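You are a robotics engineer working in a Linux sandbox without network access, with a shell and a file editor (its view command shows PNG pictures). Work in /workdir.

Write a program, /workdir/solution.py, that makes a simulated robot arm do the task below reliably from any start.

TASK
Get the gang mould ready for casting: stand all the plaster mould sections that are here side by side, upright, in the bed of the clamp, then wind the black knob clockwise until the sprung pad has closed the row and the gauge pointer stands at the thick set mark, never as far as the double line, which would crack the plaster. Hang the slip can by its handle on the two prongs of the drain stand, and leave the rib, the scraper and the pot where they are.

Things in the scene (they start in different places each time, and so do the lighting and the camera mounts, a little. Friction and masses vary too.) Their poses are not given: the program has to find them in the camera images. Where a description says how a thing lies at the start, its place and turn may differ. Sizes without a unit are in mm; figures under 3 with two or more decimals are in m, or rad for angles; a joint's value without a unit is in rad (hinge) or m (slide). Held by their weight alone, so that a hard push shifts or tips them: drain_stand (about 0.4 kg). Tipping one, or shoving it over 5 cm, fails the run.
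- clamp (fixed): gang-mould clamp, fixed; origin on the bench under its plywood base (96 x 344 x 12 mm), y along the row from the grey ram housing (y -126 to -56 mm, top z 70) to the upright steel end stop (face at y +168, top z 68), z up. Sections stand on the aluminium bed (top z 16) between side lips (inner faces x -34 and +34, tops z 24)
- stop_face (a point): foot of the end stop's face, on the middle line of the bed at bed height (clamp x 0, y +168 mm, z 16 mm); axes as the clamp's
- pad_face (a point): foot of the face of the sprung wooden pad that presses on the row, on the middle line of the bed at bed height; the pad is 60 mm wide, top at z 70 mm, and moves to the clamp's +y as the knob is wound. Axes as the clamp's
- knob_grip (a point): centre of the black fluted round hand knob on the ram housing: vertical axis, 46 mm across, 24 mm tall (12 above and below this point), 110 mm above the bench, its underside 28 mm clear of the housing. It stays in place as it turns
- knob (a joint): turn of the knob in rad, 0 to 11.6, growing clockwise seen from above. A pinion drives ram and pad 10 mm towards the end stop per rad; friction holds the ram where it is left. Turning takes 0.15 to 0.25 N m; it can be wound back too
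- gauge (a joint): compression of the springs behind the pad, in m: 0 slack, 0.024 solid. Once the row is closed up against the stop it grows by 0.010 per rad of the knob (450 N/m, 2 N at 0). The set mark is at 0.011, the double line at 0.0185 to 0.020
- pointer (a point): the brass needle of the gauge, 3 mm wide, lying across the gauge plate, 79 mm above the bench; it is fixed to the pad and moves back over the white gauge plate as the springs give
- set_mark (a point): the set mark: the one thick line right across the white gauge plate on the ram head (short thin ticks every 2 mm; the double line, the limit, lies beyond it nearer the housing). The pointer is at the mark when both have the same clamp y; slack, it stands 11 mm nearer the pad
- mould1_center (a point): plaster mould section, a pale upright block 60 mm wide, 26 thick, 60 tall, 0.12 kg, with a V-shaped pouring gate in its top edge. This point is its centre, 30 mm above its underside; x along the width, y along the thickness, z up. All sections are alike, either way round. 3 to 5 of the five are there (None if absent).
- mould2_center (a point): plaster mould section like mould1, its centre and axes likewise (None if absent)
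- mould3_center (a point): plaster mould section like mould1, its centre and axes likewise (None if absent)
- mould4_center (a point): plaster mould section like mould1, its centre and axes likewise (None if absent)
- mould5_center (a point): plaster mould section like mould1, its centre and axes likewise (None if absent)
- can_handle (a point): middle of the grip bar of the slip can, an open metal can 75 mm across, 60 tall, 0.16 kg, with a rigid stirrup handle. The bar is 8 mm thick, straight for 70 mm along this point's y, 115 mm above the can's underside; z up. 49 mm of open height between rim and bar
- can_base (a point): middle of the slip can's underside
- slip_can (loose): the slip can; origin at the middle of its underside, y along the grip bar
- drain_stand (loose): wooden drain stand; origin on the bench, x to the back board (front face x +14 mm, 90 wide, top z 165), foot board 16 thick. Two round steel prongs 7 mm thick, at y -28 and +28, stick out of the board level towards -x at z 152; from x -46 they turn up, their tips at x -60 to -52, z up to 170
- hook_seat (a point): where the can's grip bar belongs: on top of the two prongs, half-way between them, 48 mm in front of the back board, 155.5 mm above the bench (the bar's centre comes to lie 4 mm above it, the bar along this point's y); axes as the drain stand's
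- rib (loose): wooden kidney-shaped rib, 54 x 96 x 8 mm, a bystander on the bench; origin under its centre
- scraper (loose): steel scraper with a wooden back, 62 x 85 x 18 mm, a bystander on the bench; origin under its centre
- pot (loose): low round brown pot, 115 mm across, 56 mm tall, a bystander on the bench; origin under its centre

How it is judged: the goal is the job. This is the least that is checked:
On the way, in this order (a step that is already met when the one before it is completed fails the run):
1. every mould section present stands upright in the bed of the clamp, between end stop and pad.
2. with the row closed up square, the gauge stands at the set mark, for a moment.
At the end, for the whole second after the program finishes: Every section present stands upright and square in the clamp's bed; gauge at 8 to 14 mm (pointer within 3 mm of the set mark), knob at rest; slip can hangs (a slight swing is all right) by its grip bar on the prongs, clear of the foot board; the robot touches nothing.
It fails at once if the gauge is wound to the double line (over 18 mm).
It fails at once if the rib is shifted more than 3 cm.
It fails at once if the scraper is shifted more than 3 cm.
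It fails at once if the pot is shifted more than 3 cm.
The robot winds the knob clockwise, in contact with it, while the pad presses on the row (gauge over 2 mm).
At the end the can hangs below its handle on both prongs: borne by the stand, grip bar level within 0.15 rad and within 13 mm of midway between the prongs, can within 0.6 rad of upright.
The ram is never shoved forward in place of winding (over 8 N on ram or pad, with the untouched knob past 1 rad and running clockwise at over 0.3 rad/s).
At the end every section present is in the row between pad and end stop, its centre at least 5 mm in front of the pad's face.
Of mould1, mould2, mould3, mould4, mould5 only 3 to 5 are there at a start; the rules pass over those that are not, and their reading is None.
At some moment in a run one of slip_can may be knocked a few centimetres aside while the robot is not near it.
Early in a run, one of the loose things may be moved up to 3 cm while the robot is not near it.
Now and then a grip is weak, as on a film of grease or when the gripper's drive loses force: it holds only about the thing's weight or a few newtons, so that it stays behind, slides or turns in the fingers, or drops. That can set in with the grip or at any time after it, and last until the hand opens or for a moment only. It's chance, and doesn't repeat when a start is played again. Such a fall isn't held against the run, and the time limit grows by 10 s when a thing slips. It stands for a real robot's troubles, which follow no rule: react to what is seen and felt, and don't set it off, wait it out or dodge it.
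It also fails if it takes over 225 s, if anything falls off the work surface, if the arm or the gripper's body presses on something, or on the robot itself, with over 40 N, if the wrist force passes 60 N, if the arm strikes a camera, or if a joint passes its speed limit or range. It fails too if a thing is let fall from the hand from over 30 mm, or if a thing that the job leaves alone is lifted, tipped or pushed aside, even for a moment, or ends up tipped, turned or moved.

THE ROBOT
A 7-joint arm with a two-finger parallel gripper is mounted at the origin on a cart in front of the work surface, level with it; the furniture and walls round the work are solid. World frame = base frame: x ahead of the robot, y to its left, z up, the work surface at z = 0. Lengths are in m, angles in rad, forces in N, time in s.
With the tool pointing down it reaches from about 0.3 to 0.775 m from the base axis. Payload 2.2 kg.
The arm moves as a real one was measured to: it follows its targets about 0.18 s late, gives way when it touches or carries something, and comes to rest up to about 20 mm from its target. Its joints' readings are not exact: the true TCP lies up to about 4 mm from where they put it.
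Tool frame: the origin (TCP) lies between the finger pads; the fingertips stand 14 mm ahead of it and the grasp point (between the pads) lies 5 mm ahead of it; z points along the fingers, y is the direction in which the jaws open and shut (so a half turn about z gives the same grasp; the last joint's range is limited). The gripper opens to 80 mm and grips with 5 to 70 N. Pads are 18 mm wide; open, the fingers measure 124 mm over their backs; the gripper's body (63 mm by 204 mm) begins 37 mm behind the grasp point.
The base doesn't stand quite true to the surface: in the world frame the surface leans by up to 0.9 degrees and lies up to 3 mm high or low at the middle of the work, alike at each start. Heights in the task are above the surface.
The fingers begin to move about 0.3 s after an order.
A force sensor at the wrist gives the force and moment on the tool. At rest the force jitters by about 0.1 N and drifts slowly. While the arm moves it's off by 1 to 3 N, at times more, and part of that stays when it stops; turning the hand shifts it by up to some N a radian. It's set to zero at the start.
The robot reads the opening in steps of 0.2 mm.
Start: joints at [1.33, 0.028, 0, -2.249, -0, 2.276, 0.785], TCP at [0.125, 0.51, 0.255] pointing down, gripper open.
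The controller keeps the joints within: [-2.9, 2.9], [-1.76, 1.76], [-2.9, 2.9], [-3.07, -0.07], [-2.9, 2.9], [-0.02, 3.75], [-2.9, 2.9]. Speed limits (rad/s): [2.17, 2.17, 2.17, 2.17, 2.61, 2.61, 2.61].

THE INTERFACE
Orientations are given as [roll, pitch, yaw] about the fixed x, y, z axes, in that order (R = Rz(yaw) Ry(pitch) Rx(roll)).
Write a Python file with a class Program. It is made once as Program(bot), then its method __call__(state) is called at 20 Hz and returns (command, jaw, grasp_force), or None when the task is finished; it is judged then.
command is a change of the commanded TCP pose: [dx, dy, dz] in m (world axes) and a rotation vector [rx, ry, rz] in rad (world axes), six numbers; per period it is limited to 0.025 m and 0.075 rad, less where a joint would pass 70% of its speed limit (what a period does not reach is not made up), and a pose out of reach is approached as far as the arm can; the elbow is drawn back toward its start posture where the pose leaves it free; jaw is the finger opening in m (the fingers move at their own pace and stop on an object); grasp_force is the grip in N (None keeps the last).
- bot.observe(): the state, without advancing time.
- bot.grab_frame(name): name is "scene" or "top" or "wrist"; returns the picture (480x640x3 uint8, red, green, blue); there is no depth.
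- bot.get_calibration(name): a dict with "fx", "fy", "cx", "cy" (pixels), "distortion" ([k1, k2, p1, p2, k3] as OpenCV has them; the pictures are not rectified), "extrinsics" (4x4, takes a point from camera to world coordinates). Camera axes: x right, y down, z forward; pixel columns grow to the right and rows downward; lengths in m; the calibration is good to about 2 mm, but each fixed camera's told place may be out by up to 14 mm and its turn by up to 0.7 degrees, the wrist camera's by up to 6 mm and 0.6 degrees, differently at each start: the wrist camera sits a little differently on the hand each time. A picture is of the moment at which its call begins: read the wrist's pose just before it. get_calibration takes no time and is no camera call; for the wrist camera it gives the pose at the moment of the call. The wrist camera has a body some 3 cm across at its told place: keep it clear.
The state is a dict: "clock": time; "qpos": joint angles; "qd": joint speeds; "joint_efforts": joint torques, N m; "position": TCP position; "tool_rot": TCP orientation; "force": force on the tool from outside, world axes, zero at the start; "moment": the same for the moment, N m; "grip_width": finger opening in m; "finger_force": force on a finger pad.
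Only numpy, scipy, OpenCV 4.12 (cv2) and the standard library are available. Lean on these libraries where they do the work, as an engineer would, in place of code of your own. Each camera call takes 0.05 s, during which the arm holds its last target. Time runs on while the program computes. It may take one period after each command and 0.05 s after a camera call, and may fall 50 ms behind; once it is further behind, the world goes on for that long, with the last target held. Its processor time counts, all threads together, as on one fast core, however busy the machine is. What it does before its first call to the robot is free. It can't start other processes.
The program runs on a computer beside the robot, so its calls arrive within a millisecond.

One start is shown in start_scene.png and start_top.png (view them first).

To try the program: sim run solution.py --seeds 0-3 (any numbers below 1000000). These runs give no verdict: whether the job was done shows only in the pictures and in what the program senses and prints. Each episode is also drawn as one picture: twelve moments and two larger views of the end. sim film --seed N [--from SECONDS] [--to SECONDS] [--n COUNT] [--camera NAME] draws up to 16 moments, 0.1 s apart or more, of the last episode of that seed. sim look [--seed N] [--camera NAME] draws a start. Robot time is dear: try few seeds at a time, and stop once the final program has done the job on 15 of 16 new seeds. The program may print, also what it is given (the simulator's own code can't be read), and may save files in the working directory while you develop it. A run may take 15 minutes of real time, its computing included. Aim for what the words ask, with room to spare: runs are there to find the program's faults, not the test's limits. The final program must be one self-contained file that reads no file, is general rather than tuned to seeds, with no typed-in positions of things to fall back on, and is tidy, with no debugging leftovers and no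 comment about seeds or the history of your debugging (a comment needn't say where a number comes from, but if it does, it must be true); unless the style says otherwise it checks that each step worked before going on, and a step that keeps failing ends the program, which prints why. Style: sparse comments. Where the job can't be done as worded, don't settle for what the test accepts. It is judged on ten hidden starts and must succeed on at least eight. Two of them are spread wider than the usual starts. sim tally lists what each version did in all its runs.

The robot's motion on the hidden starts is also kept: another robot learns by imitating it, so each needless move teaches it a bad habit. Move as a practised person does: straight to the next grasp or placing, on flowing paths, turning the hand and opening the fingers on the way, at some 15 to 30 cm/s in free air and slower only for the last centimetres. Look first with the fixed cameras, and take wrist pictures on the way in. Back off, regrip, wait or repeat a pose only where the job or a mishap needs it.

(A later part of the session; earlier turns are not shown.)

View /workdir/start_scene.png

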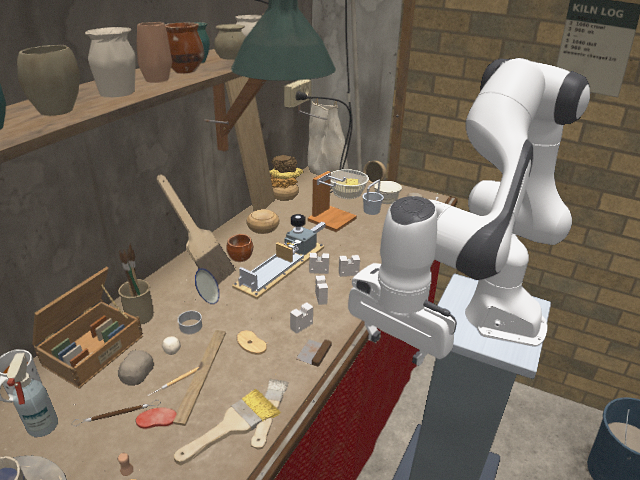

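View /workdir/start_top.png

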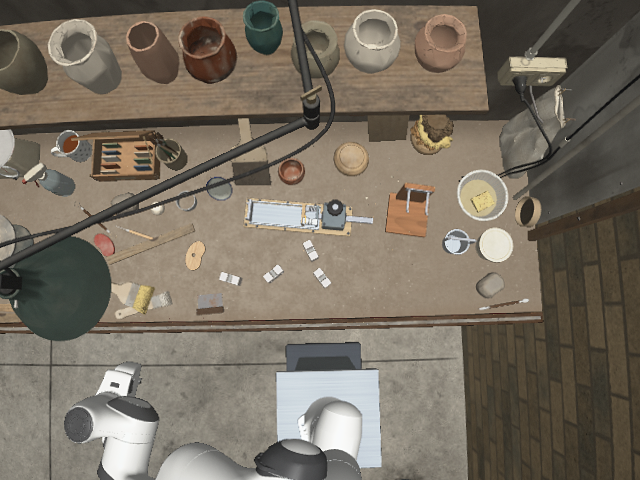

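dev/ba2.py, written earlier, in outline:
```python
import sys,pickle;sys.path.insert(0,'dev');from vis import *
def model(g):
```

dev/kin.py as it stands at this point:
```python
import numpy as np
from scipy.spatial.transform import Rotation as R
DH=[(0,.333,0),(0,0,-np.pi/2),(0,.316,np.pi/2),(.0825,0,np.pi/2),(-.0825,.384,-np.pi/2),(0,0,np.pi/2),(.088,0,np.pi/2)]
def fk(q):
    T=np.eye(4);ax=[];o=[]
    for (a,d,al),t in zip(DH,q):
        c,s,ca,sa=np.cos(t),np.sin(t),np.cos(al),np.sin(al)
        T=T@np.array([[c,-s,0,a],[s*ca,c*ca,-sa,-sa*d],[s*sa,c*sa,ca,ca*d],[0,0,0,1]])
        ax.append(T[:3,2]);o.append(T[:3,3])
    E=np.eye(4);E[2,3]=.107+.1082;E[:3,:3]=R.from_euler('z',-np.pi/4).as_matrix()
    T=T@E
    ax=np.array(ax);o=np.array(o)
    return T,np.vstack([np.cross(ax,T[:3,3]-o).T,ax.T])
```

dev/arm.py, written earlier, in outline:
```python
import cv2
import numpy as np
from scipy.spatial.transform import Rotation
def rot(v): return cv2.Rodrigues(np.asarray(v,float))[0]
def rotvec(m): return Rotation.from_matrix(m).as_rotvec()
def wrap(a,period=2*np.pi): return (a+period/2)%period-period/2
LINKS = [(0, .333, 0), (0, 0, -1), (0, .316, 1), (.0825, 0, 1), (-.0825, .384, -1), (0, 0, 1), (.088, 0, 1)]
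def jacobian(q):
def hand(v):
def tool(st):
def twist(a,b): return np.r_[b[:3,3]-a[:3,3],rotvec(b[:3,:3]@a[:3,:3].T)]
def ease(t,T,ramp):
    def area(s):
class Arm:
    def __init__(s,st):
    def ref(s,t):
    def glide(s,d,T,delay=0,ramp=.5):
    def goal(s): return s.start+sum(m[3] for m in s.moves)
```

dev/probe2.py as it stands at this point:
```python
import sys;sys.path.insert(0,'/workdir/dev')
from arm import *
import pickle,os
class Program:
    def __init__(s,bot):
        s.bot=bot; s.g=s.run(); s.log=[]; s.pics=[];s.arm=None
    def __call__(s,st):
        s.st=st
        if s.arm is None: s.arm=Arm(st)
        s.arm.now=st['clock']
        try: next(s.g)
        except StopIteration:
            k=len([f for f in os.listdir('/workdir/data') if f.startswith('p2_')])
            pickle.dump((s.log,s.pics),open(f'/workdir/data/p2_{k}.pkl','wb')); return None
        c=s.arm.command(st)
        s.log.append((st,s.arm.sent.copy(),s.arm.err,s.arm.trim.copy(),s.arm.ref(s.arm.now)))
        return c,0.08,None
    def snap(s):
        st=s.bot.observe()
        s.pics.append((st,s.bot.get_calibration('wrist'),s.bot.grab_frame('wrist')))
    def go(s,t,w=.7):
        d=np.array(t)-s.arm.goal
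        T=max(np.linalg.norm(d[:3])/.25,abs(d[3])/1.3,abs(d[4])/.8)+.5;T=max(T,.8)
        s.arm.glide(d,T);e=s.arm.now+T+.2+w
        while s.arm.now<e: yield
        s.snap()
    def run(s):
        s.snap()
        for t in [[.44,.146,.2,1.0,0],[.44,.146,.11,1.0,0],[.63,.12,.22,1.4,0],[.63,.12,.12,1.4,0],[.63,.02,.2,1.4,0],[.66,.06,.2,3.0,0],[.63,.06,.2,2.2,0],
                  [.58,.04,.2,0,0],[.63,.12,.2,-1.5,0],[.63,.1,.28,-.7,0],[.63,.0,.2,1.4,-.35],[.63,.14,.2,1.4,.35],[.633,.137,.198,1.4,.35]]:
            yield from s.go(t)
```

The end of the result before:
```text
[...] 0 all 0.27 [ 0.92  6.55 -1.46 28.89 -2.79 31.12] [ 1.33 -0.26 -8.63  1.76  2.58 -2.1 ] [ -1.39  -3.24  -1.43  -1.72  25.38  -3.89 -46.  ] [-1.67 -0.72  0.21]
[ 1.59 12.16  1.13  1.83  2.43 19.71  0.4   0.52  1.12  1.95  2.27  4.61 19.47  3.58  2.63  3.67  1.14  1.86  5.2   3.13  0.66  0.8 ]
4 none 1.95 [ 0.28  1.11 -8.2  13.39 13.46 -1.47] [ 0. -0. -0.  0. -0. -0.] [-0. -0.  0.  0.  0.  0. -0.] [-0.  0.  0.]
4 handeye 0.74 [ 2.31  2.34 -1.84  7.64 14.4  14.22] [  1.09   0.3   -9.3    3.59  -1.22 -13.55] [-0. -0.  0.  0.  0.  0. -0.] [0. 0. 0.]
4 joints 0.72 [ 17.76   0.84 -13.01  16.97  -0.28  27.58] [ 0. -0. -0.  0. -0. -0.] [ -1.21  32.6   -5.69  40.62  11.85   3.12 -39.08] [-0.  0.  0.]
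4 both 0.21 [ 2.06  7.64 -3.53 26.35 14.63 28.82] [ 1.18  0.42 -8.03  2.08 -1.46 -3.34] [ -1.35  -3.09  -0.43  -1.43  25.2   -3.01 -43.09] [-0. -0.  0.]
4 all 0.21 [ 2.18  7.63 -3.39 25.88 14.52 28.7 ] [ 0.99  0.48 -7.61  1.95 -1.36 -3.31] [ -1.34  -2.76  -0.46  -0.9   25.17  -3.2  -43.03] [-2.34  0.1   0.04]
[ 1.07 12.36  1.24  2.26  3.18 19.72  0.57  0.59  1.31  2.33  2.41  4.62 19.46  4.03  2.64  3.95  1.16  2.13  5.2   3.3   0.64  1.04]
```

```bash
cd /workdir; cat > dev/meas.py <<'E'
import sys,pickle;sys.path.insert(0,'dev');from ba2 import *
from kin import fk
OFF=np.array([0,0,0,0,25,0,-45])*.001
def views2(f,seed):
    V=views(f,seed);x=xs[seed]
    for v in V:
        v.camera=fk(v.st['qpos']+OFF)[0]@pose(x[:3]+[.0012,0,0])@v.X0@pose(turn=x[3:]);v.P=v.K@np.linalg.inv(v.camera)[:3]
    return V
def grid(v,F,z,x,y,res,g=.01):
    H=v.P@F@np.array([[res,0,x[0]],[0,-res,y[1]],[0,0,z],[0,0,1]])
    o=cv2.warpPerspective(v.image,H,(round((x[1]-x[0])/res),round((y[1]-y[0])/res)),flags=cv2.WARP_INVERSE_MAP|cv2.INTER_CUBIC)[...,::-1].copy()
    for a in np.arange(np.ceil(x[0]/g)*g,x[1],g):
        for b in np.arange(np.ceil(y[0]/g)*g,y[1],g):
            cv2.circle(o,(round((a-x[0])/res),round((y[1]-b)/res)),2 if abs(a)<1e-6 or abs(b)<1e-6 else 1,(0,0,255),-1)
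    return o
if __name__=='__main__':
    g,Ts=pickle.load(open('data/clampfits2.pkl','rb'));V=views('data/p2_0.pkl',0)+views('data/p2_1.pkl',4)
    rows=[]
    for z in (.078,):
      for ks in ((2,3,4,5,6),(7,8,13,14,17)):
        rows.append(np.hstack([grid(V[k+3 if k<11 else k+6],Ts[k],z,(-.045,.02),(-.055,.035),.00018) for k in ks]))
    rows.append(np.hstack([grid(V[k+3 if k<11 else k+6],Ts[k],.07,(-.045,.02),(-.055,.035),.00018) for k in (0,2,3,8,13)]))
    cv2.imwrite('dev/m.png',np.vstack(rows))
    V=views2('data/p1.pkl',0)
    S=pose([.565,-.335,0],[0,0,-.17]);C=pose([.408,-.336,0],[0,0,0])
    cv2.imwrite('dev/m0.png',np.vstack([np.hstack([grid(V[k],S,z,(-.1,.08),(-.09,.09),.0004) for z in (.016,.152,.165)]) for k in (7,9)]+[np.hstack([grid(V[k],C,z,(-.09,.09),(-.09,.09),.0004) for k,z in ((8,.06),(8,.115),(9,.115))])]))
E
python3 dev/meas.py
```

View /workdir/dev/m.png

View /workdir/dev/m0.png

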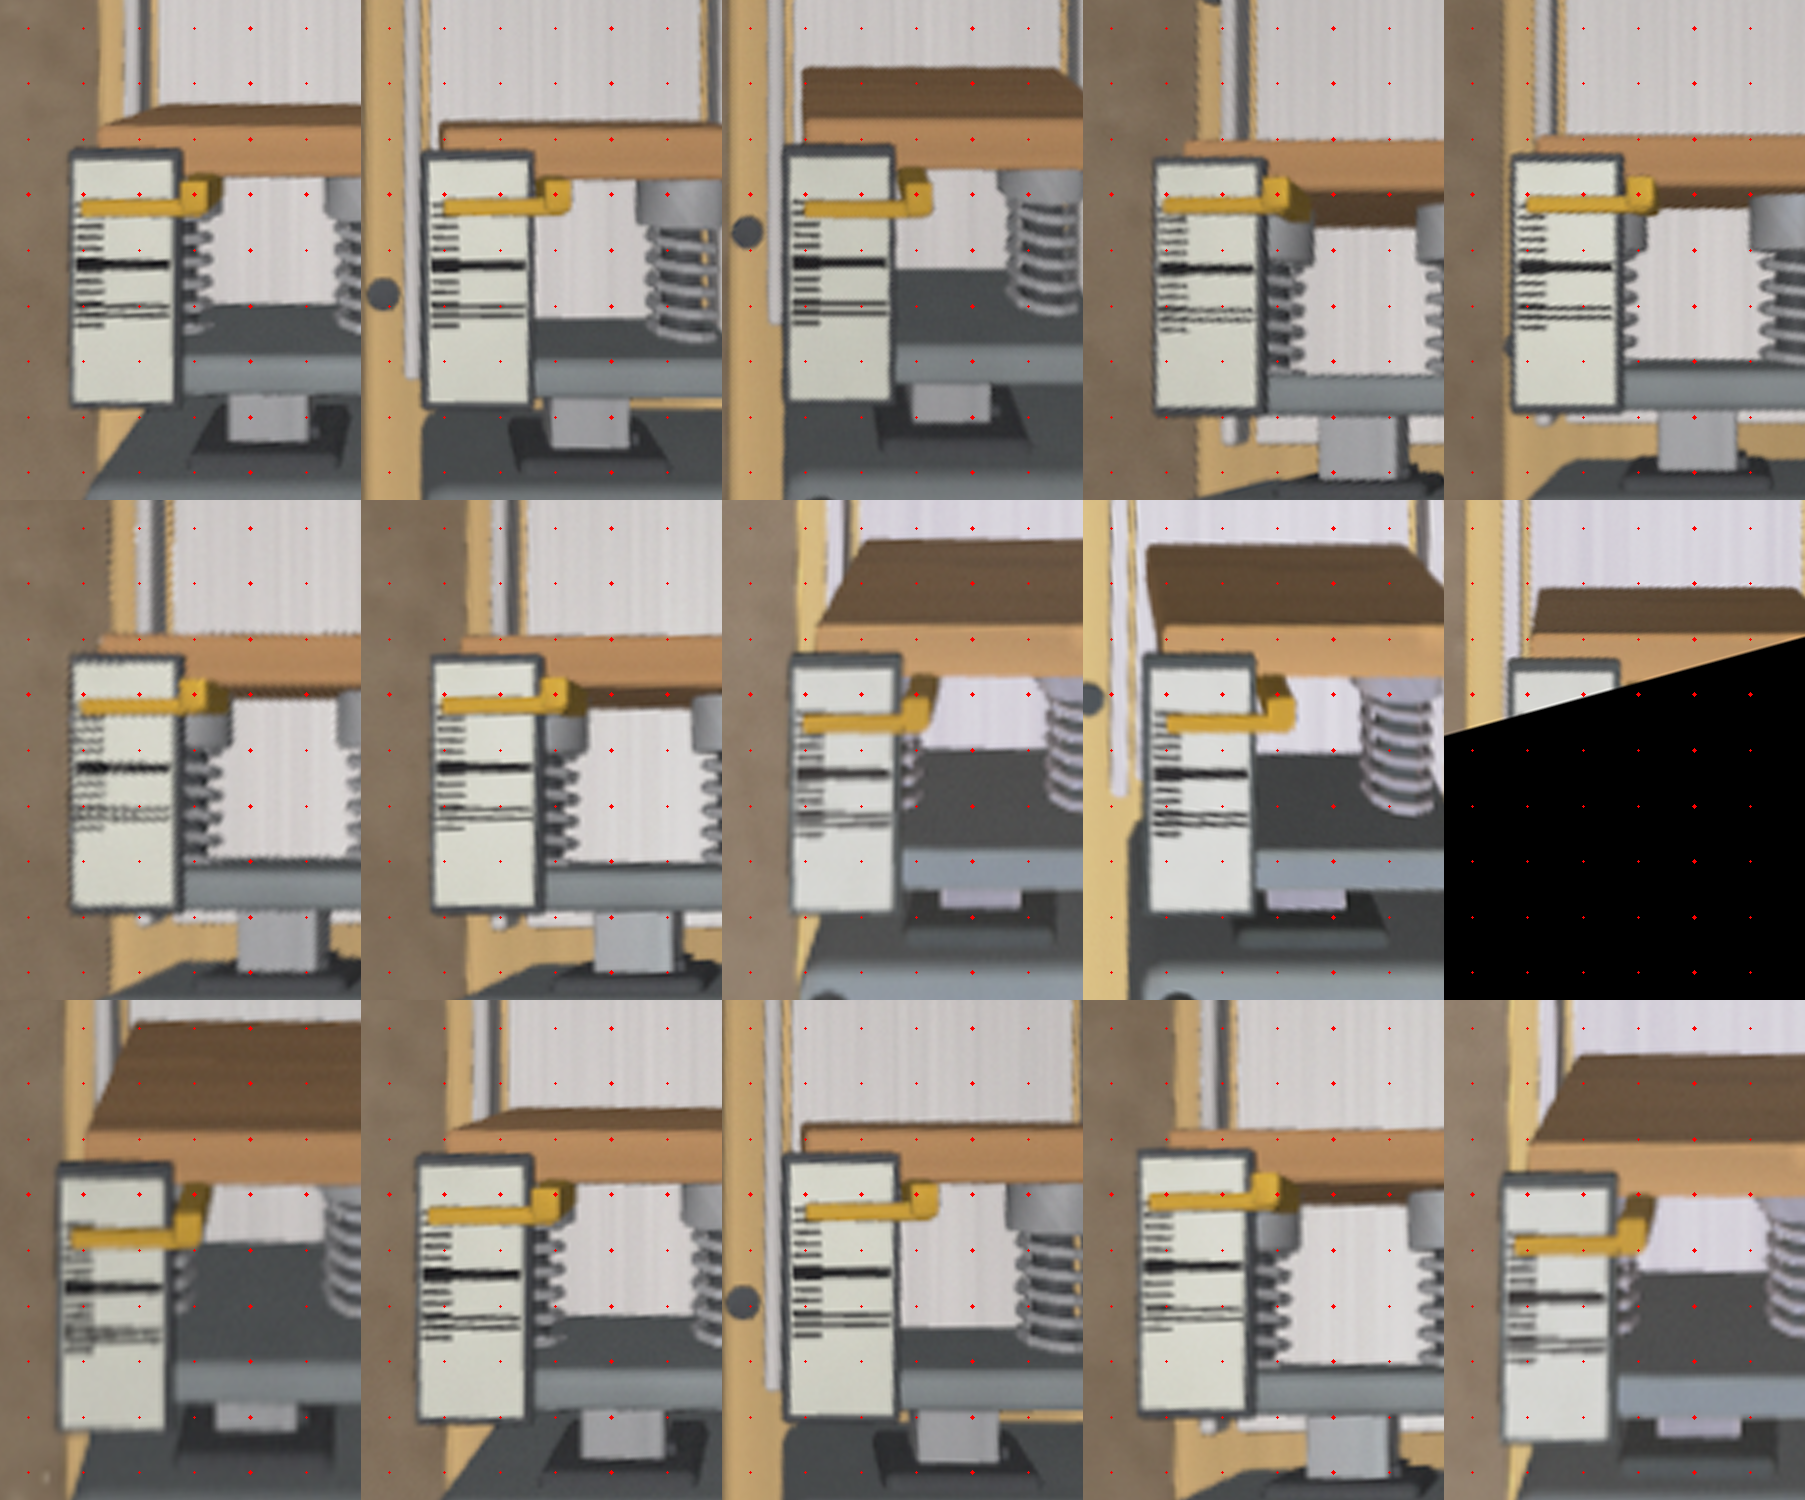

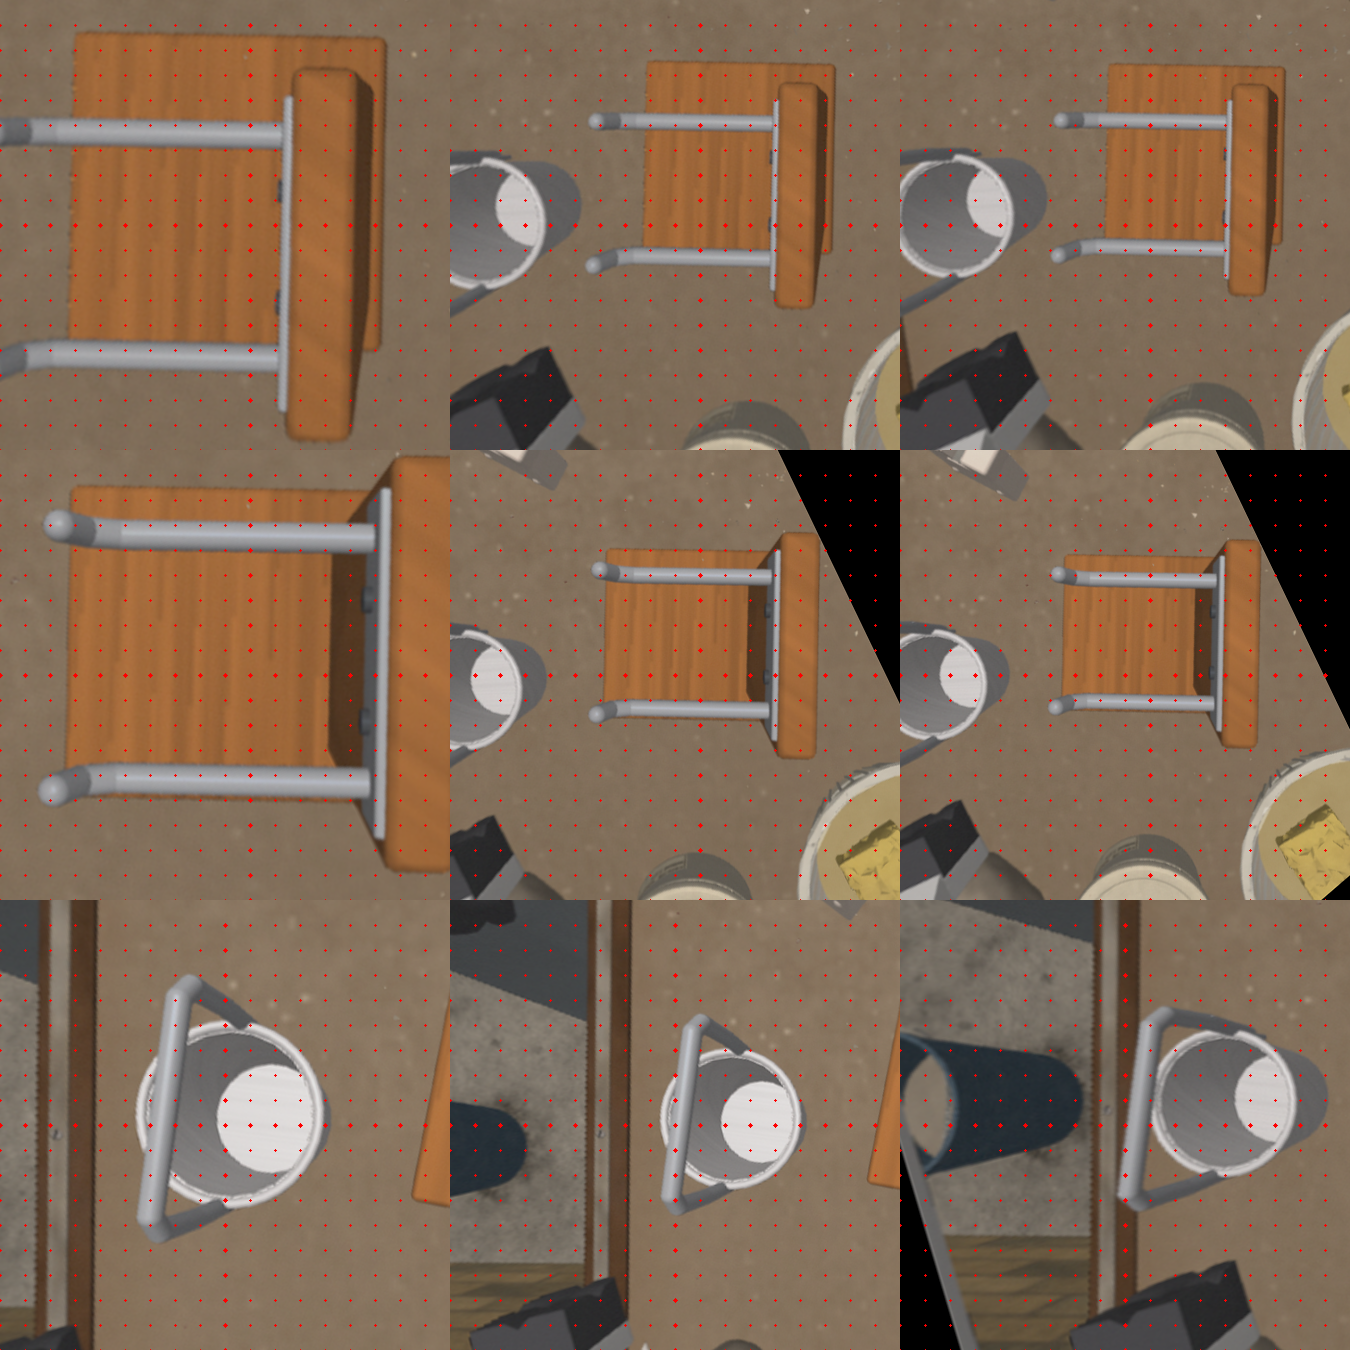

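```bash
cd /workdir; cat > dev/meas2.py <<'E'
import sys,pickle;sys.path.insert(0,'dev');from meas import *
V=views2('data/p1.pkl',0)
can=Outline((-1,0,1),rod((0,-33,115),(0,33,115),4),ring((0,0,60),37.5,40))
C=pose([.411,-.332,0],[0,0,-.12]);ims=[];o2=[]
for k in (7,8,9):
    sc,T=sweep(V[k],can,C,.02,np.arange(-.2,.21,.05),.002);T,q,_=refine(V[k],can,T,np.array([.005,.005,.005,.003,.003,.05]));print(sc,q,twist(C,T)*1000)
    ims.append(grid(V[k],T@pose(turn=np.array([1,1,1])*2*np.pi/3/3**.5),0,(-.06,.06),(0,.13),.0002,.005))
sec=Outline((0,0,1),rectangle(-29.3,-10.5,-12.3,12.3,59.5,3),rectangle(10.5,29.3,-12.3,12.3,59.5,3))
S=pose([.436,.146,0],[0,0,1])
for k in (0,1):
    sc,T=sweep(V[k],sec,S,.03,np.arange(-.3,.31,.1),.002);T,q,_=refine(V[k],sec,T,np.array([.005,.005,.005,.003,.003,.05]));print(sc,q,twist(S,T)*1000)
    o2.append(grid(V[k],T,.0595,(-.045,.045),(-.025,.025),.00015,.005))
S=pose([.396,.27,0],[0,0,1.3])
sc,T=sweep(V[0],sec,S,.03,np.arange(-.3,.31,.1),.002);T,q,_=refine(V[0],sec,T,np.array([.005,.005,.005,.003,.003,.05]));print(sc,q,twist(S,T)*1000)
o3=grid(V[0],T@pose(turn=[np.pi/2,0,0]),.013,(-.045,.045),(.015,.065),.00015,.005)
cv2.imwrite('dev/m.png',np.vstack([np.hstack(ims),np.hstack(o2+[o3])]))
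E
python3 dev/meas2.py
```

View /workdir/dev/m.png

```text
0.37588560221170236 0.5833333333333334 [ 4.22  2.54  1.    0.06  0.23 -4.5 ]
0.4909912817982267 0.4583333333333333 [-0.49  0.38  1.12  0.04  0.47 -5.06]
0.437258638276056 0.5138888888888888 [ 2.82  1.73  0.05 -0.01  0.24 -6.27]
0.629575423555342 0.7142857142857143 [ -6.6   -1.12  -6.03   0.11  -0.08 -73.56]
0.4609209991561115 0.3392857142857143 [ -3.68   1.15  -0.25  -0.    -0.02 -35.  ]
0.5361495230829123 0.6785714285714286 [ -5.06  -9.09  -5.41  -0.1   -0.16 -33.26]
```

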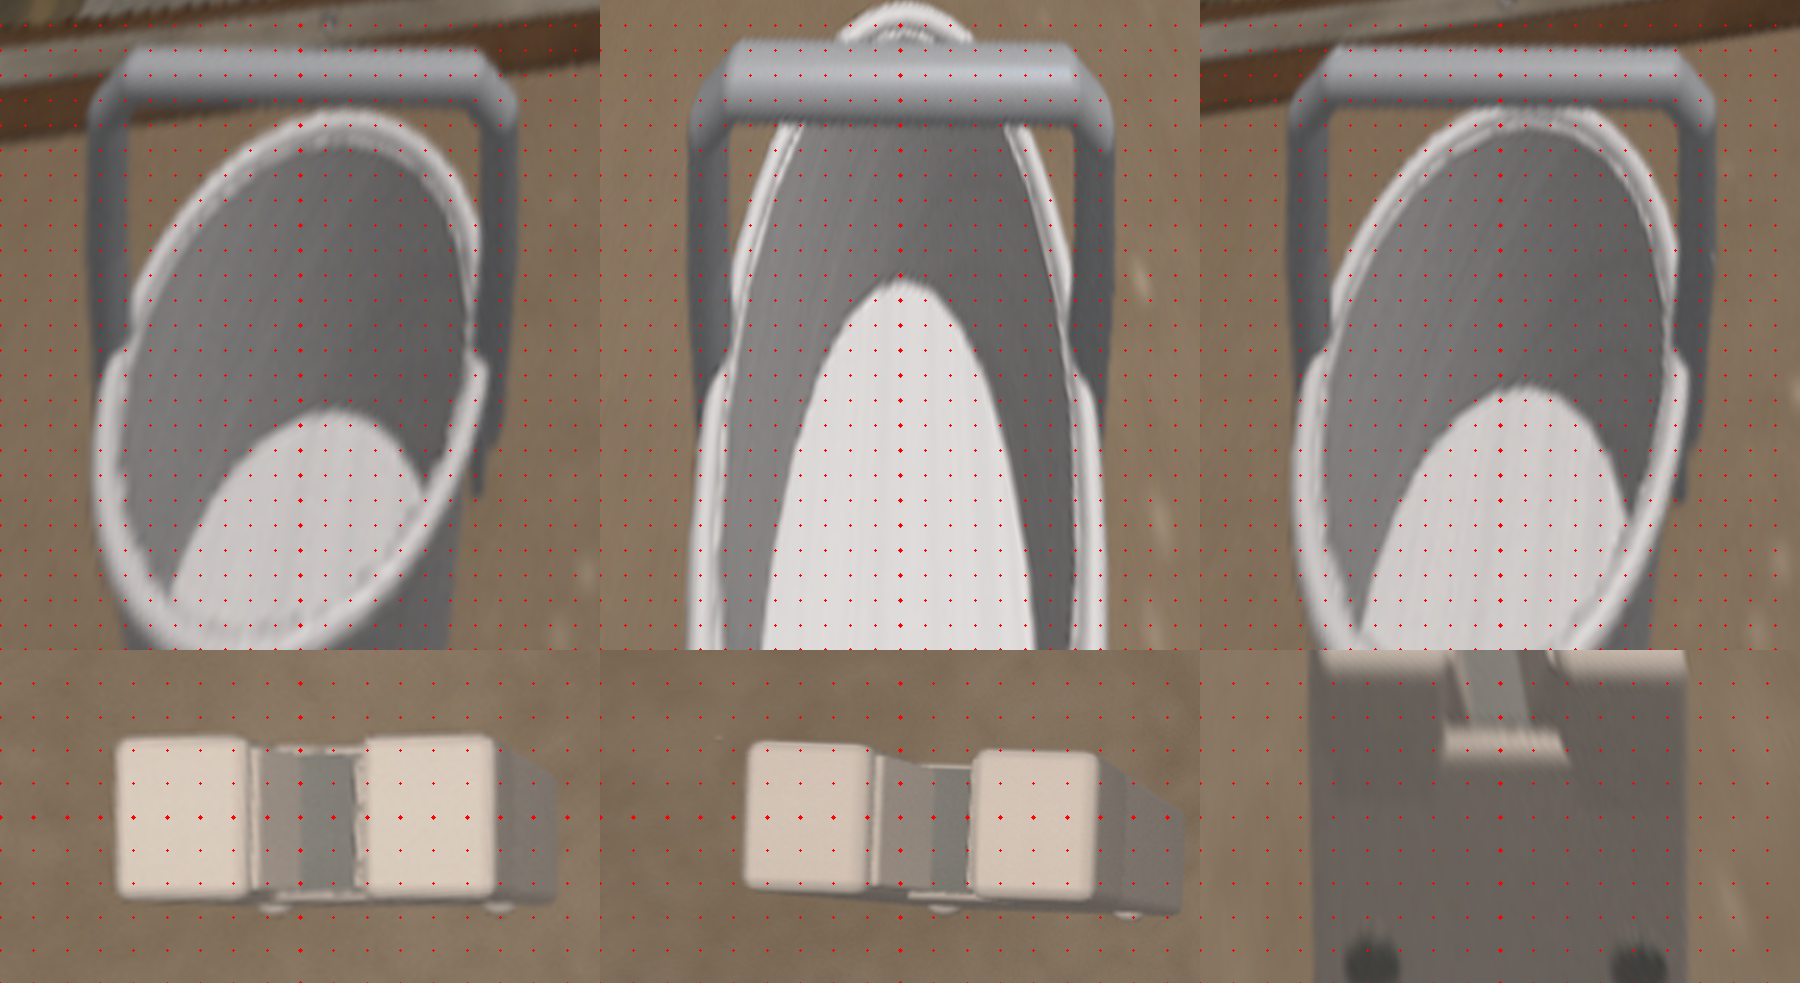

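```bash
cd /workdir; cat > dev/probe3.py <<'E'
import sys;sys.path.insert(0,'/workdir/dev')
from arm import *
import probe2,pickle
class Program(probe2.Program):
    jaw=.08
    def __call__(s,st):
        r=super().__call__(st)
        return r and (r[0],s.jaw,20)
    def run(s):
        s.snap()
        yield from s.go([.64,.07,.15,1.37,0],.2)
        s.jaw=0.0
        yield from s.go([.64,.07,.055,1.37,0],.8)
        f0=s.st['force'][2];s.arm.glide([0,0,-.045,0,0],3,0,.2);t=s.arm.now
        while s.st['force'][2]-f0<3 and s.arm.now<t+3.5: yield
        print(s.st['position'],s.st['force'],f0);s.snap()
        s.arm.start=s.arm.ref(s.arm.now);s.arm.moves=[]
        s.jaw=.08
        yield from s.go([.64,.07,.1,1.37,0],.2)
E
sim run dev/probe3.py --seeds 4; cat > dev/a5.py <<'E'
import sys,pickle;sys.path.insert(0,'dev');from meas import *
log,pics=pickle.load(open('data/p2_2.pkl','rb'))
for st,sent,e,trim,ref in log[60:]: print(round(st['clock'],2),round(st['grip_width'],4),round(st['finger_force'],1),(st['position']*1000),st['force'],e[:3]*1000)
g,Ts=pickle.load(open('data/clampfits2.pkl','rb'));o=model(g)
V=views2('data/p2_2.pkl',4);T=Ts[11];ims=[]
for v in V[1:]:
    sc,T=sweep(v,o,nudged(T,[0,0,-.006*(v is V[1]),0,0,0]),.02,np.arange(-.06,.061,.015),.001)
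    T,q,seen=refine(v,o,T,np.array([.005,.005,.005,.02,.02,.03]));print(sc,q,T[:3,3]*1000,rotv(T) if 0 else Rotation.from_matrix(T[:3,:3]).as_rotvec()*1000,'tcp in clamp',(np.linalg.inv(T)@fk(v.st['qpos']+OFF)[0])[:3,3]*1000);ims.append(draw(v,[(o,T)],1))
cv2.imwrite('dev/m.png',np.vstack([np.hstack(ims[:2]),np.hstack(ims[2:])]))
E
python3 dev/a5.py
```

View /workdir/dev/m.png

```text
seed 4: ran (10.2 s)
  peaks (forces smoothed over 0.04 s; joint_speed as a share of its limit): {'wrist_N': 6.33, 'joint_speed': 0.28}
  printed:
    [0.63806632 0.06979818 0.02780596] [-6.27952762  0.02024312 14.27346878] -0.06801326229780989
seed 4 drawn, picture: /workdir/pics/film_28_4.png
1 run
3.05 0.0799 0.0 [604.92  96.41 157.13] [ 0.57 -0.36 -1.28] [ 4.01  0.1  -0.98]
3.1 0.0799 0.0 [613.17  89.19 155.06] [ 0.11 -0.25 -0.07] [ 4.03  0.26 -0.54]
3.15 0.0799 0.0 [620.55  82.7  152.96] [ 0.85 -0.23  0.53] [3.81 0.64 0.14]
3.2 0.0799 0.0 [626.89  77.31 150.92] [ 2.05 -0.83 -0.09] [3.28 1.07 1.03]
3.25 0.0799 0.0 [632.05  73.34 149.08] [ 1.37 -0.37 -0.74] [2.47 1.33 2.01]
3.3 0.0799 0.0 [635.91  70.93 147.54] [ 1.58 -0.6   0.28] [1.54 1.24 2.96]
3.35 0.0799 0.0 [638.45  69.99 146.41] [ 1.58 -0.17  0.11] [0.67 0.75 3.76]
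3.4 0.0799 0.0 [639.88  70.22 145.81] [ 1.42 -0.25 -0.2 ] [-0.03 -0.09  4.22]
3.45 0.0799 0.0 [640.47  71.15 145.74] [ 1.52 -0.42 -0.2 ] [-0.47 -1.15  4.26]
3.5 0.0799 0.0 [640.78  72.3  145.98] [ 0.9   0.25 -0.13] [-0.78 -2.3   4.02]
3.55 0.0799 0.0 [641.02  73.28 146.16] [0.67 0.21 0.  ] [-1.02 -3.28  3.84]
3.6 0.0799 0.0 [641.16  73.87 146.23] [0.84 0.44 0.01] [-1.16 -3.87  3.77]
3.65 0.0799 0.0 [641.25  73.98 146.2 ] [ 0.67  0.4  -0.34] [-1.25 -3.98  3.8 ]
3.75 0.0799 0.0 [641.43  72.91 146.07] [0.46 0.13 0.12] [-1.43 -2.91  3.93]
3.8 0.0799 0.0 [641.53  72.24 146.03] [0.39 0.08 0.03] [-1.53 -2.24  3.97]
3.85 0.0799 0.0 [641.57  71.78 146.04] [0.3  0.05 0.14] [-1.57 -1.78  3.96]
3.9 0.0799 0.0 [641.57  71.81 146.08] [ 0.32  0.18 -0.11] [-1.57 -1.81  3.91]
3.95 0.0799 0.0 [641.48  72.16 145.93] [0.18 0.14 0.1 ] [-1.48 -2.16  3.69]
4.0 0.0799 0.0 [641.29  72.66 145.56] [ 0.37 -0.02  0.01] [-1.29 -2.66  2.72]
4.05 0.0779 0.0 [641.04  73.07 144.67] [0.43 0.36 0.3 ] [-1.04 -3.07  0.78]
4.1 0.0738 0.0 [640.64  73.11 142.45] [0.51 0.05 0.7 ] [-0.64 -3.11 -1.63]
4.15 0.0692 0.0 [640.    72.68 138.13] [-0.15 -0.58  1.45] [-0.   -2.68 -3.85]
4.2 0.0642 0.0 [639.16  71.96 131.26] [ 0.68 -0.68  1.18] [ 0.84 -1.96 -5.27]
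4.25 0.0592 0.0 [638.27  71.27 121.92] [ 0.01 -0.54 -0.06] [ 1.73 -1.27 -5.63]
4.3 0.0543 0.0 [637.58  70.83 110.69] [ 1.01 -0.63 -1.07] [ 2.42 -0.83 -4.95]
4.35 0.0493 0.0 [636.86  70.65  98.34] [ 0.3  -0.18 -0.69] [ 3.14 -0.65 -3.36]
4.4 0.0443 0.0 [636.    70.62  85.94] [-0.22 -0.17 -0.61] [ 4.   -0.62 -1.24]
4.45 0.0393 0.0 [635.51  70.74  74.7 ] [-0.36 -0.62 -1.43] [ 4.49 -0.74  0.8 ]
4.5 0.0343 0.0 [635.78  70.95  65.55] [ 0.18  0.11 -1.69] [ 4.22 -0.95  2.33]
4.55 0.0293 0.0 [636.64  71.16  58.85] [ 0.18  0.74 -2.2 ] [ 3.36 -1.16  3.25]
4.6 0.0243 0.0 [637.77  71.25  54.58] [ 0.31  0.36 -1.54] [ 2.23 -1.25  3.63]
4.65 0.0193 0.0 [638.83  71.11  52.43] [ 0.94  0.12 -1.06] [ 1.17 -1.11  3.6 ]
4.7 0.0143 0.0 [639.61  70.82  51.94] [ 0.66 -0.05 -0.71] [ 0.39 -0.82  3.21]
4.75 0.0093 0.0 [640.23  70.54  52.36] [ 0.59 -0.22  0.33] [-0.23 -0.54  2.64]
4.8 0.0043 0.0 [640.96  70.45  52.89] [ 0.6  -0.47  0.4 ] [-0.96 -0.45  2.11]
4.85 0.0016 0.0 [641.5   70.58  53.28] [0.62 0.01 0.49] [-1.5  -0.58  1.72]
4.9 0.0005 0.0 [641.75  70.85  53.45] [0.71 0.06 0.01] [-1.75 -0.85  1.55]
4.95 0.0005 0.0 [641.75  71.11  53.4 ] [0.36 0.3  0.07] [-1.75 -1.11  1.6 ]
5.0 0.0005 0.0 [641.68  71.24  53.29] [ 0.34  0.28 -0.08] [-1.68 -1.24  1.71]
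5.05 0.0005 0.0 [641.63  71.14  53.2 ] [ 0.42  0.34 -0.24] [-1.63 -1.14  1.8 ]
5.1 0.0005 0.0 [641.62  70.88  53.13] [ 0.39  0.44 -0.28] [-1.62 -0.88  1.87]
5.15 0.0005 0.0 [641.64  70.59  53.14] [ 0.23  0.5  -0.3 ] [-1.64 -0.59  1.86]
5.2 0.0005 0.0 [641.72  70.41  53.28] [ 0.34  0.12 -0.3 ] [-1.72 -0.41  1.72]
5.25 0.0005 0.0 [641.83  70.38  53.55] [ 0.44  0.12 -0.28] [-1.83 -0.38  1.45]
5.3 0.0005 0.0 [641.98  70.44  53.92] [0.39 0.19 0.04] [-1.98 -0.44  1.08]
5.35 0.0005 0.0 [642.13  70.52  54.33] [ 0.23  0.01 -0.16] [-2.13 -0.52  0.67]
5.4 0.0005 0.0 [642.26  70.55  54.66] [ 0.32  0.29 -0.1 ] [-2.26 -0.55  0.34]
5.45 0.0005 0.0 [642.34  70.54  54.85] [ 0.28  0.33 -0.18] [-2.34 -0.54  0.15]
5.5 0.0005 0.0 [642.35  70.48  54.88] [ 0.43  0.25 -0.02] [-2.35 -0.48  0.12]
5.55 0.0005 0.0 [642.33  70.41  54.83] [ 0.36  0.25 -0.07] [-2.33 -0.41  0.17]
5.65 0.0005 0.0 [642.31  70.25  54.77] [ 0.44  0.33 -0.26] [-2.31 -0.25  0.23]
5.7 0.0005 0.0 [642.34  70.17  54.85] [0.42 0.22 0.  ] [-2.34 -0.17  0.15]
5.75 0.0005 0.0 [642.34  70.11  54.96] [ 0.49  0.29 -0.06] [-2.34 -0.11  0.04]
5.8 0.0005 0.0 [642.16  70.08  55.  ] [ 0.44  0.25 -0.01] [-2.16 -0.08 -0.01]
5.85 0.0005 0.0 [641.83  70.08  54.88] [0.17 0.18 0.03] [-1.83 -0.08 -0.01]
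5.9 0.0005 0.0 [641.48  70.11  54.58] [0.2  0.07 0.01] [-1.48 -0.11 -0.11]
5.95 0.0005 0.0 [641.13  70.17  54.26] [ 0.03  0.07 -0.28] [-1.13 -0.17 -0.47]
6.0 0.0005 0.0 [640.92  70.22  54.06] [ 0.24  0.07 -0.2 ] [-0.92 -0.22 -1.07]
6.05 0.0005 0.0 [640.85  70.26  53.97] [ 0.42  0.28 -0.19] [-0.85 -0.26 -1.78]
6.1 0.0005 0.0 [640.82  70.25  53.86] [ 0.38  0.35 -0.09] [-0.82 -0.25 -2.48]
6.15 0.0005 0.0 [640.77  70.17  53.56] [ 0.49  0.17 -0.19] [-0.77 -0.17 -2.98]
6.2 0.0005 0.0 [640.72  70.05  52.94] [0.54 0.32 0.17] [-0.72 -0.05 -3.16]
6.25 0.0005 0.0 [640.63  69.94  51.99] [0.37 0.07 0.39] [-0.63  0.06 -3.02]
6.3 0.0005 0.0 [640.47  69.9   50.78] [ 0.19 -0.17  0.37] [-0.47  0.1  -2.61]
6.35 0.0005 0.0 [640.26  69.9   49.44] [-0.08 -0.52  0.18] [-0.26  0.1  -2.07]
6.4 0.0005 0.0 [640.05  69.93  48.12] [ 0.42 -0.5   0.31] [-0.05  0.07 -1.56]
6.45 0.0005 0.0 [639.87  69.97  46.95] [ 0.24 -0.15 -0.21] [ 0.13  0.03 -1.19]
6.5 0.0005 0.0 [639.77  69.99  45.98] [ 0.24  0.14 -0.1 ] [ 0.23  0.01 -1.02]
6.55 0.0005 0.0 [639.7   69.99  45.16] [ 0.51 -0.04  0.22] [ 0.3   0.01 -1.01]
6.6 0.0005 0.0 [639.63  69.98  44.44] [0.3  0.11 0.32] [ 0.37  0.02 -1.09]
6.65 0.0005 0.0 [639.54  69.98  43.73] [ 0.4  -0.25  0.32] [ 0.46  0.02 -1.19]
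6.7 0.0005 0.0 [639.41  69.96  42.98] [ 0.62 -0.32  0.09] [ 0.59  0.04 -1.23]
6.75 0.0005 0.0 [639.3   69.91  42.14] [ 0.48 -0.07  0.27] [ 0.7   0.09 -1.2 ]
6.8 0.0005 0.0 [639.19  69.85  41.24] [0.42 0.19 0.09] [ 0.81  0.15 -1.1 ]
6.85 0.0005 0.0 [639.07  69.8   40.28] [0.59 0.11 0.15] [ 0.93  0.2  -0.95]
6.9 0.0005 0.0 [638.91  69.77  39.3 ] [0.94 0.02 0.07] [ 1.09  0.23 -0.77]
6.95 0.0005 0.0 [638.76  69.77  38.36] [0.77 0.09 0.37] [ 1.24  0.23 -0.63]
7.0 0.0005 0.0 [638.62  69.8   37.47] [ 0.75 -0.3   0.02] [ 1.38  0.2  -0.55]
7.05 0.0005 0.0 [638.5   69.84  36.65] [ 0.45 -0.01  0.23] [ 1.5   0.16 -0.53]
7.1 0.0005 0.0 [638.37  69.86  35.85] [ 0.33 -0.21  0.11] [ 1.63  0.14 -0.53]
7.15 0.0005 0.0 [638.25  69.87  35.07] [ 0.65 -0.31  0.12] [ 1.75  0.13 -0.56]
7.2 0.0005 0.0 [638.13  69.85  34.29] [ 0.59 -0.11  0.05] [ 1.87  0.15 -0.58]
7.25 0.0005 0.0 [638.    69.79  33.49] [0.61 0.05 0.07] [ 2.    0.21 -0.59]
7.3 0.0005 0.0 [637.86  69.74  32.67] [ 1.12 -0.01  0.34] [ 2.14  0.26 -0.57]
7.35 0.0005 0.0 [637.72  69.7   31.83] [0.75 0.1  0.18] [ 2.28  0.3  -0.54]
7.4 0.0005 0.0 [637.62  69.67  30.98] [0.56 0.16 0.1 ] [ 2.38  0.33 -0.49]
7.45 0.0005 0.0 [637.62  69.68  30.14] [ 0.25  0.1  -0.09] [ 2.38  0.32 -0.46]
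7.5 0.0005 0.0 [637.75  69.74  29.34] [ 0.13  0.03 -0.02] [ 2.25  0.26 -0.46]
7.55 0.0005 0.0 [637.91  69.78  28.55] [0.38 0.13 0.1 ] [ 2.09  0.22 -0.47]
7.6 0.0005 8.6 [638.07  69.8   27.81] [-6.28  0.02 14.27] [ 1.93  0.2  -4.15]
7.7 0.0005 2.7 [638.62  69.86  27.84] [-3.88 -0.22  4.97] [ 1.38  0.14 -4.18]
7.75 0.0005 2.4 [638.71  69.88  27.86] [-2.52 -0.15  4.18] [ 1.29  0.12 -4.2 ]
7.8 0.0005 2.6 [638.7   69.88  27.83] [-2.59 -0.16  4.86] [ 1.3   0.12 -4.17]
7.85 0.0005 2.5 [638.69  69.88  27.82] [-2.65 -0.15  4.88] [ 1.31  0.12 -4.15]
7.9 0.0005 2.2 [638.73  69.89  27.88] [-2.48  0.11  3.85] [ 1.27  0.11 -3.82]
7.95 0.0005 0.2 [638.79  69.89  28.01] [ 0.1   0.56 -0.09] [ 1.21  0.11 -2.56]
8.0 0.0027 0.0 [638.98  69.83  28.41] [ 0.06  0.53 -1.02] [ 1.02  0.17 -0.05]
8.05 0.0066 0.0 [639.59  69.78  29.87] [ 0.37  0.04 -1.3 ] [0.41 0.22 3.17]
8.1 0.0113 0.0 [640.4   69.79  33.27] [-0.08 -0.6  -2.29] [-0.4   0.21  6.26]
8.15 0.0161 0.0 [641.28  69.93  39.22] [ 0.17 -0.88 -1.45] [-1.28  0.07  8.33]
8.2 0.0211 0.0 [642.32  70.21  47.88] [ 0.47 -0.67 -1.89] [-2.32 -0.21  8.72]
8.25 0.0261 0.0 [643.63  70.62  58.76] [0.64 0.35 0.01] [-3.63 -0.62  7.29]
8.3 0.0311 0.0 [645.    71.06  70.65] [1.01 0.99 0.88] [-5.   -1.06  4.53]
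8.35 0.0361 0.0 [645.75  71.38  81.99] [0.98 0.99 1.13] [-5.75 -1.38  1.35]
8.4 0.0411 0.0 [645.45  71.49  91.32] [0.01 0.41 1.19] [-5.45 -1.49 -1.31]
8.45 0.0461 0.0 [644.22  71.41  97.8 ] [-0.36  0.19  1.65] [-4.22 -1.41 -2.91]
8.5 0.0511 0.0 [642.69  71.25 101.36] [-0.61  0.18  1.1 ] [-2.69 -1.25 -3.38]
8.55 0.0561 0.0 [641.47  71.08 102.49] [ 0.07 -0.03  0.59] [-1.47 -1.08 -2.98]
8.6 0.0611 0.0 [640.62  70.95 102.03] [ 0.65 -0.21 -0.53] [-0.62 -0.95 -2.05]
8.65 0.0661 0.0 [639.67  70.79 101.13] [ 0.46 -0.33 -0.37] [ 0.33 -0.79 -1.13]
8.7 0.0711 0.0 [639.01  70.63 100.53] [ 0.43 -0.07 -0.37] [ 0.99 -0.63 -0.53]
8.75 0.076 0.0 [638.74  70.42 100.28] [ 0.29 -0.09 -0.42] [ 1.26 -0.42 -0.28]
8.8 0.0785 0.0 [638.75  70.21 100.26] [ 0.6  -0.1   0.07] [ 1.25 -0.21 -0.26]
0.28144613 0.7954545454545454 [630.15 -10.56  -9.94] [ -11.12  -22.85 -169.37] tcp in clamp [ -0.24  86.22 147.42]
0.2010974827404983 0.6136363636363636 [629.56 -10.19  -9.84] [  -8.27  -17.57 -169.55] tcp in clamp [-0.25 82.59 55.65]
0.14616407868637932 0.59375 [629.44 -10.02  -9.81] [  -7.89  -17.42 -168.91] tcp in clamp [-4.66 81.04 28.63]
0.3472454508497801 0.7063492063492064 [629.74 -10.23 -10.65] [  -4.4   -17.17 -169.88] tcp in clamp [ -3.35  81.99 101.61]
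```

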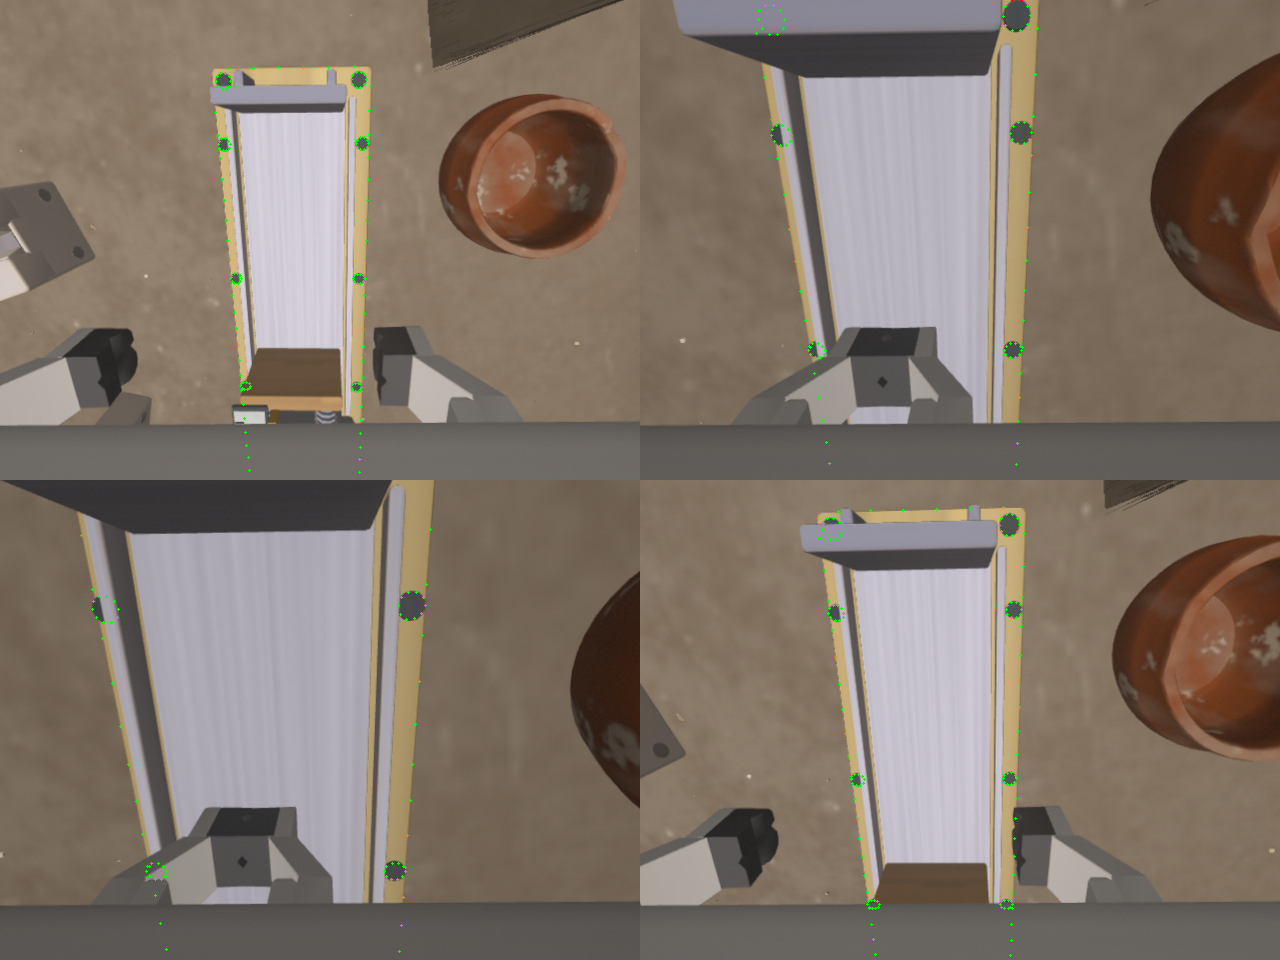

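```bash
cd /workdir; sed -i 's/.107+.1082/.107+.0986/' dev/kin.py; sed -i 's/\.2152/.2056/' dev/arm.py; OMP_NUM_THREADS=1 python3 dev/ba3.py | grep -E "both|all"; python3 -c "
import pickle,sys,numpy as np;sys.path.insert(0,'dev');from kin import *
st=pickle.load(open('data/start0.pkl','rb'))['state'];print(fk(st['qpos'])[0][:3,3]-st['position'])"
```

```text
0 both 0.27 [ 0.82  6.34 -1.37 29.16 -2.41 30.8 ] [ 1.43 -0.12  0.28  2.36  3.95 -1.66] [ -1.35  -2.69  -1.76  -1.26  25.44  -4.39 -46.32] [-0. -0.  0.]
0 all 0.27 [ 0.71  6.16 -1.39 28.7  -1.95 30.53] [ 1.36 -0.3   0.23  1.69  2.71 -2.05] [ -1.35  -2.29  -2.    -1.16  25.48  -4.55 -45.98] [-0.55 -0.71  0.3 ]
4 both 0.21 [ 1.86  7.68 -3.38 26.13 15.4  28.86] [ 1.12  0.39  1.08  2.24 -1.4  -3.32] [ -1.34  -2.21  -0.34  -0.78  25.2   -3.72 -43.08] [-0. -0.  0.]
4 all 0.2 [ 1.95  7.63 -3.19 25.72 15.34 28.74] [ 0.94  0.37  1.11  1.63 -1.37 -3.31] [ -1.34  -1.84  -0.4   -0.16  25.15  -4.1  -43.  ] [-1.15 -0.01  0.35]
[ 5.55111512e-16 -1.11022302e-16  5.55111512e-17]
```

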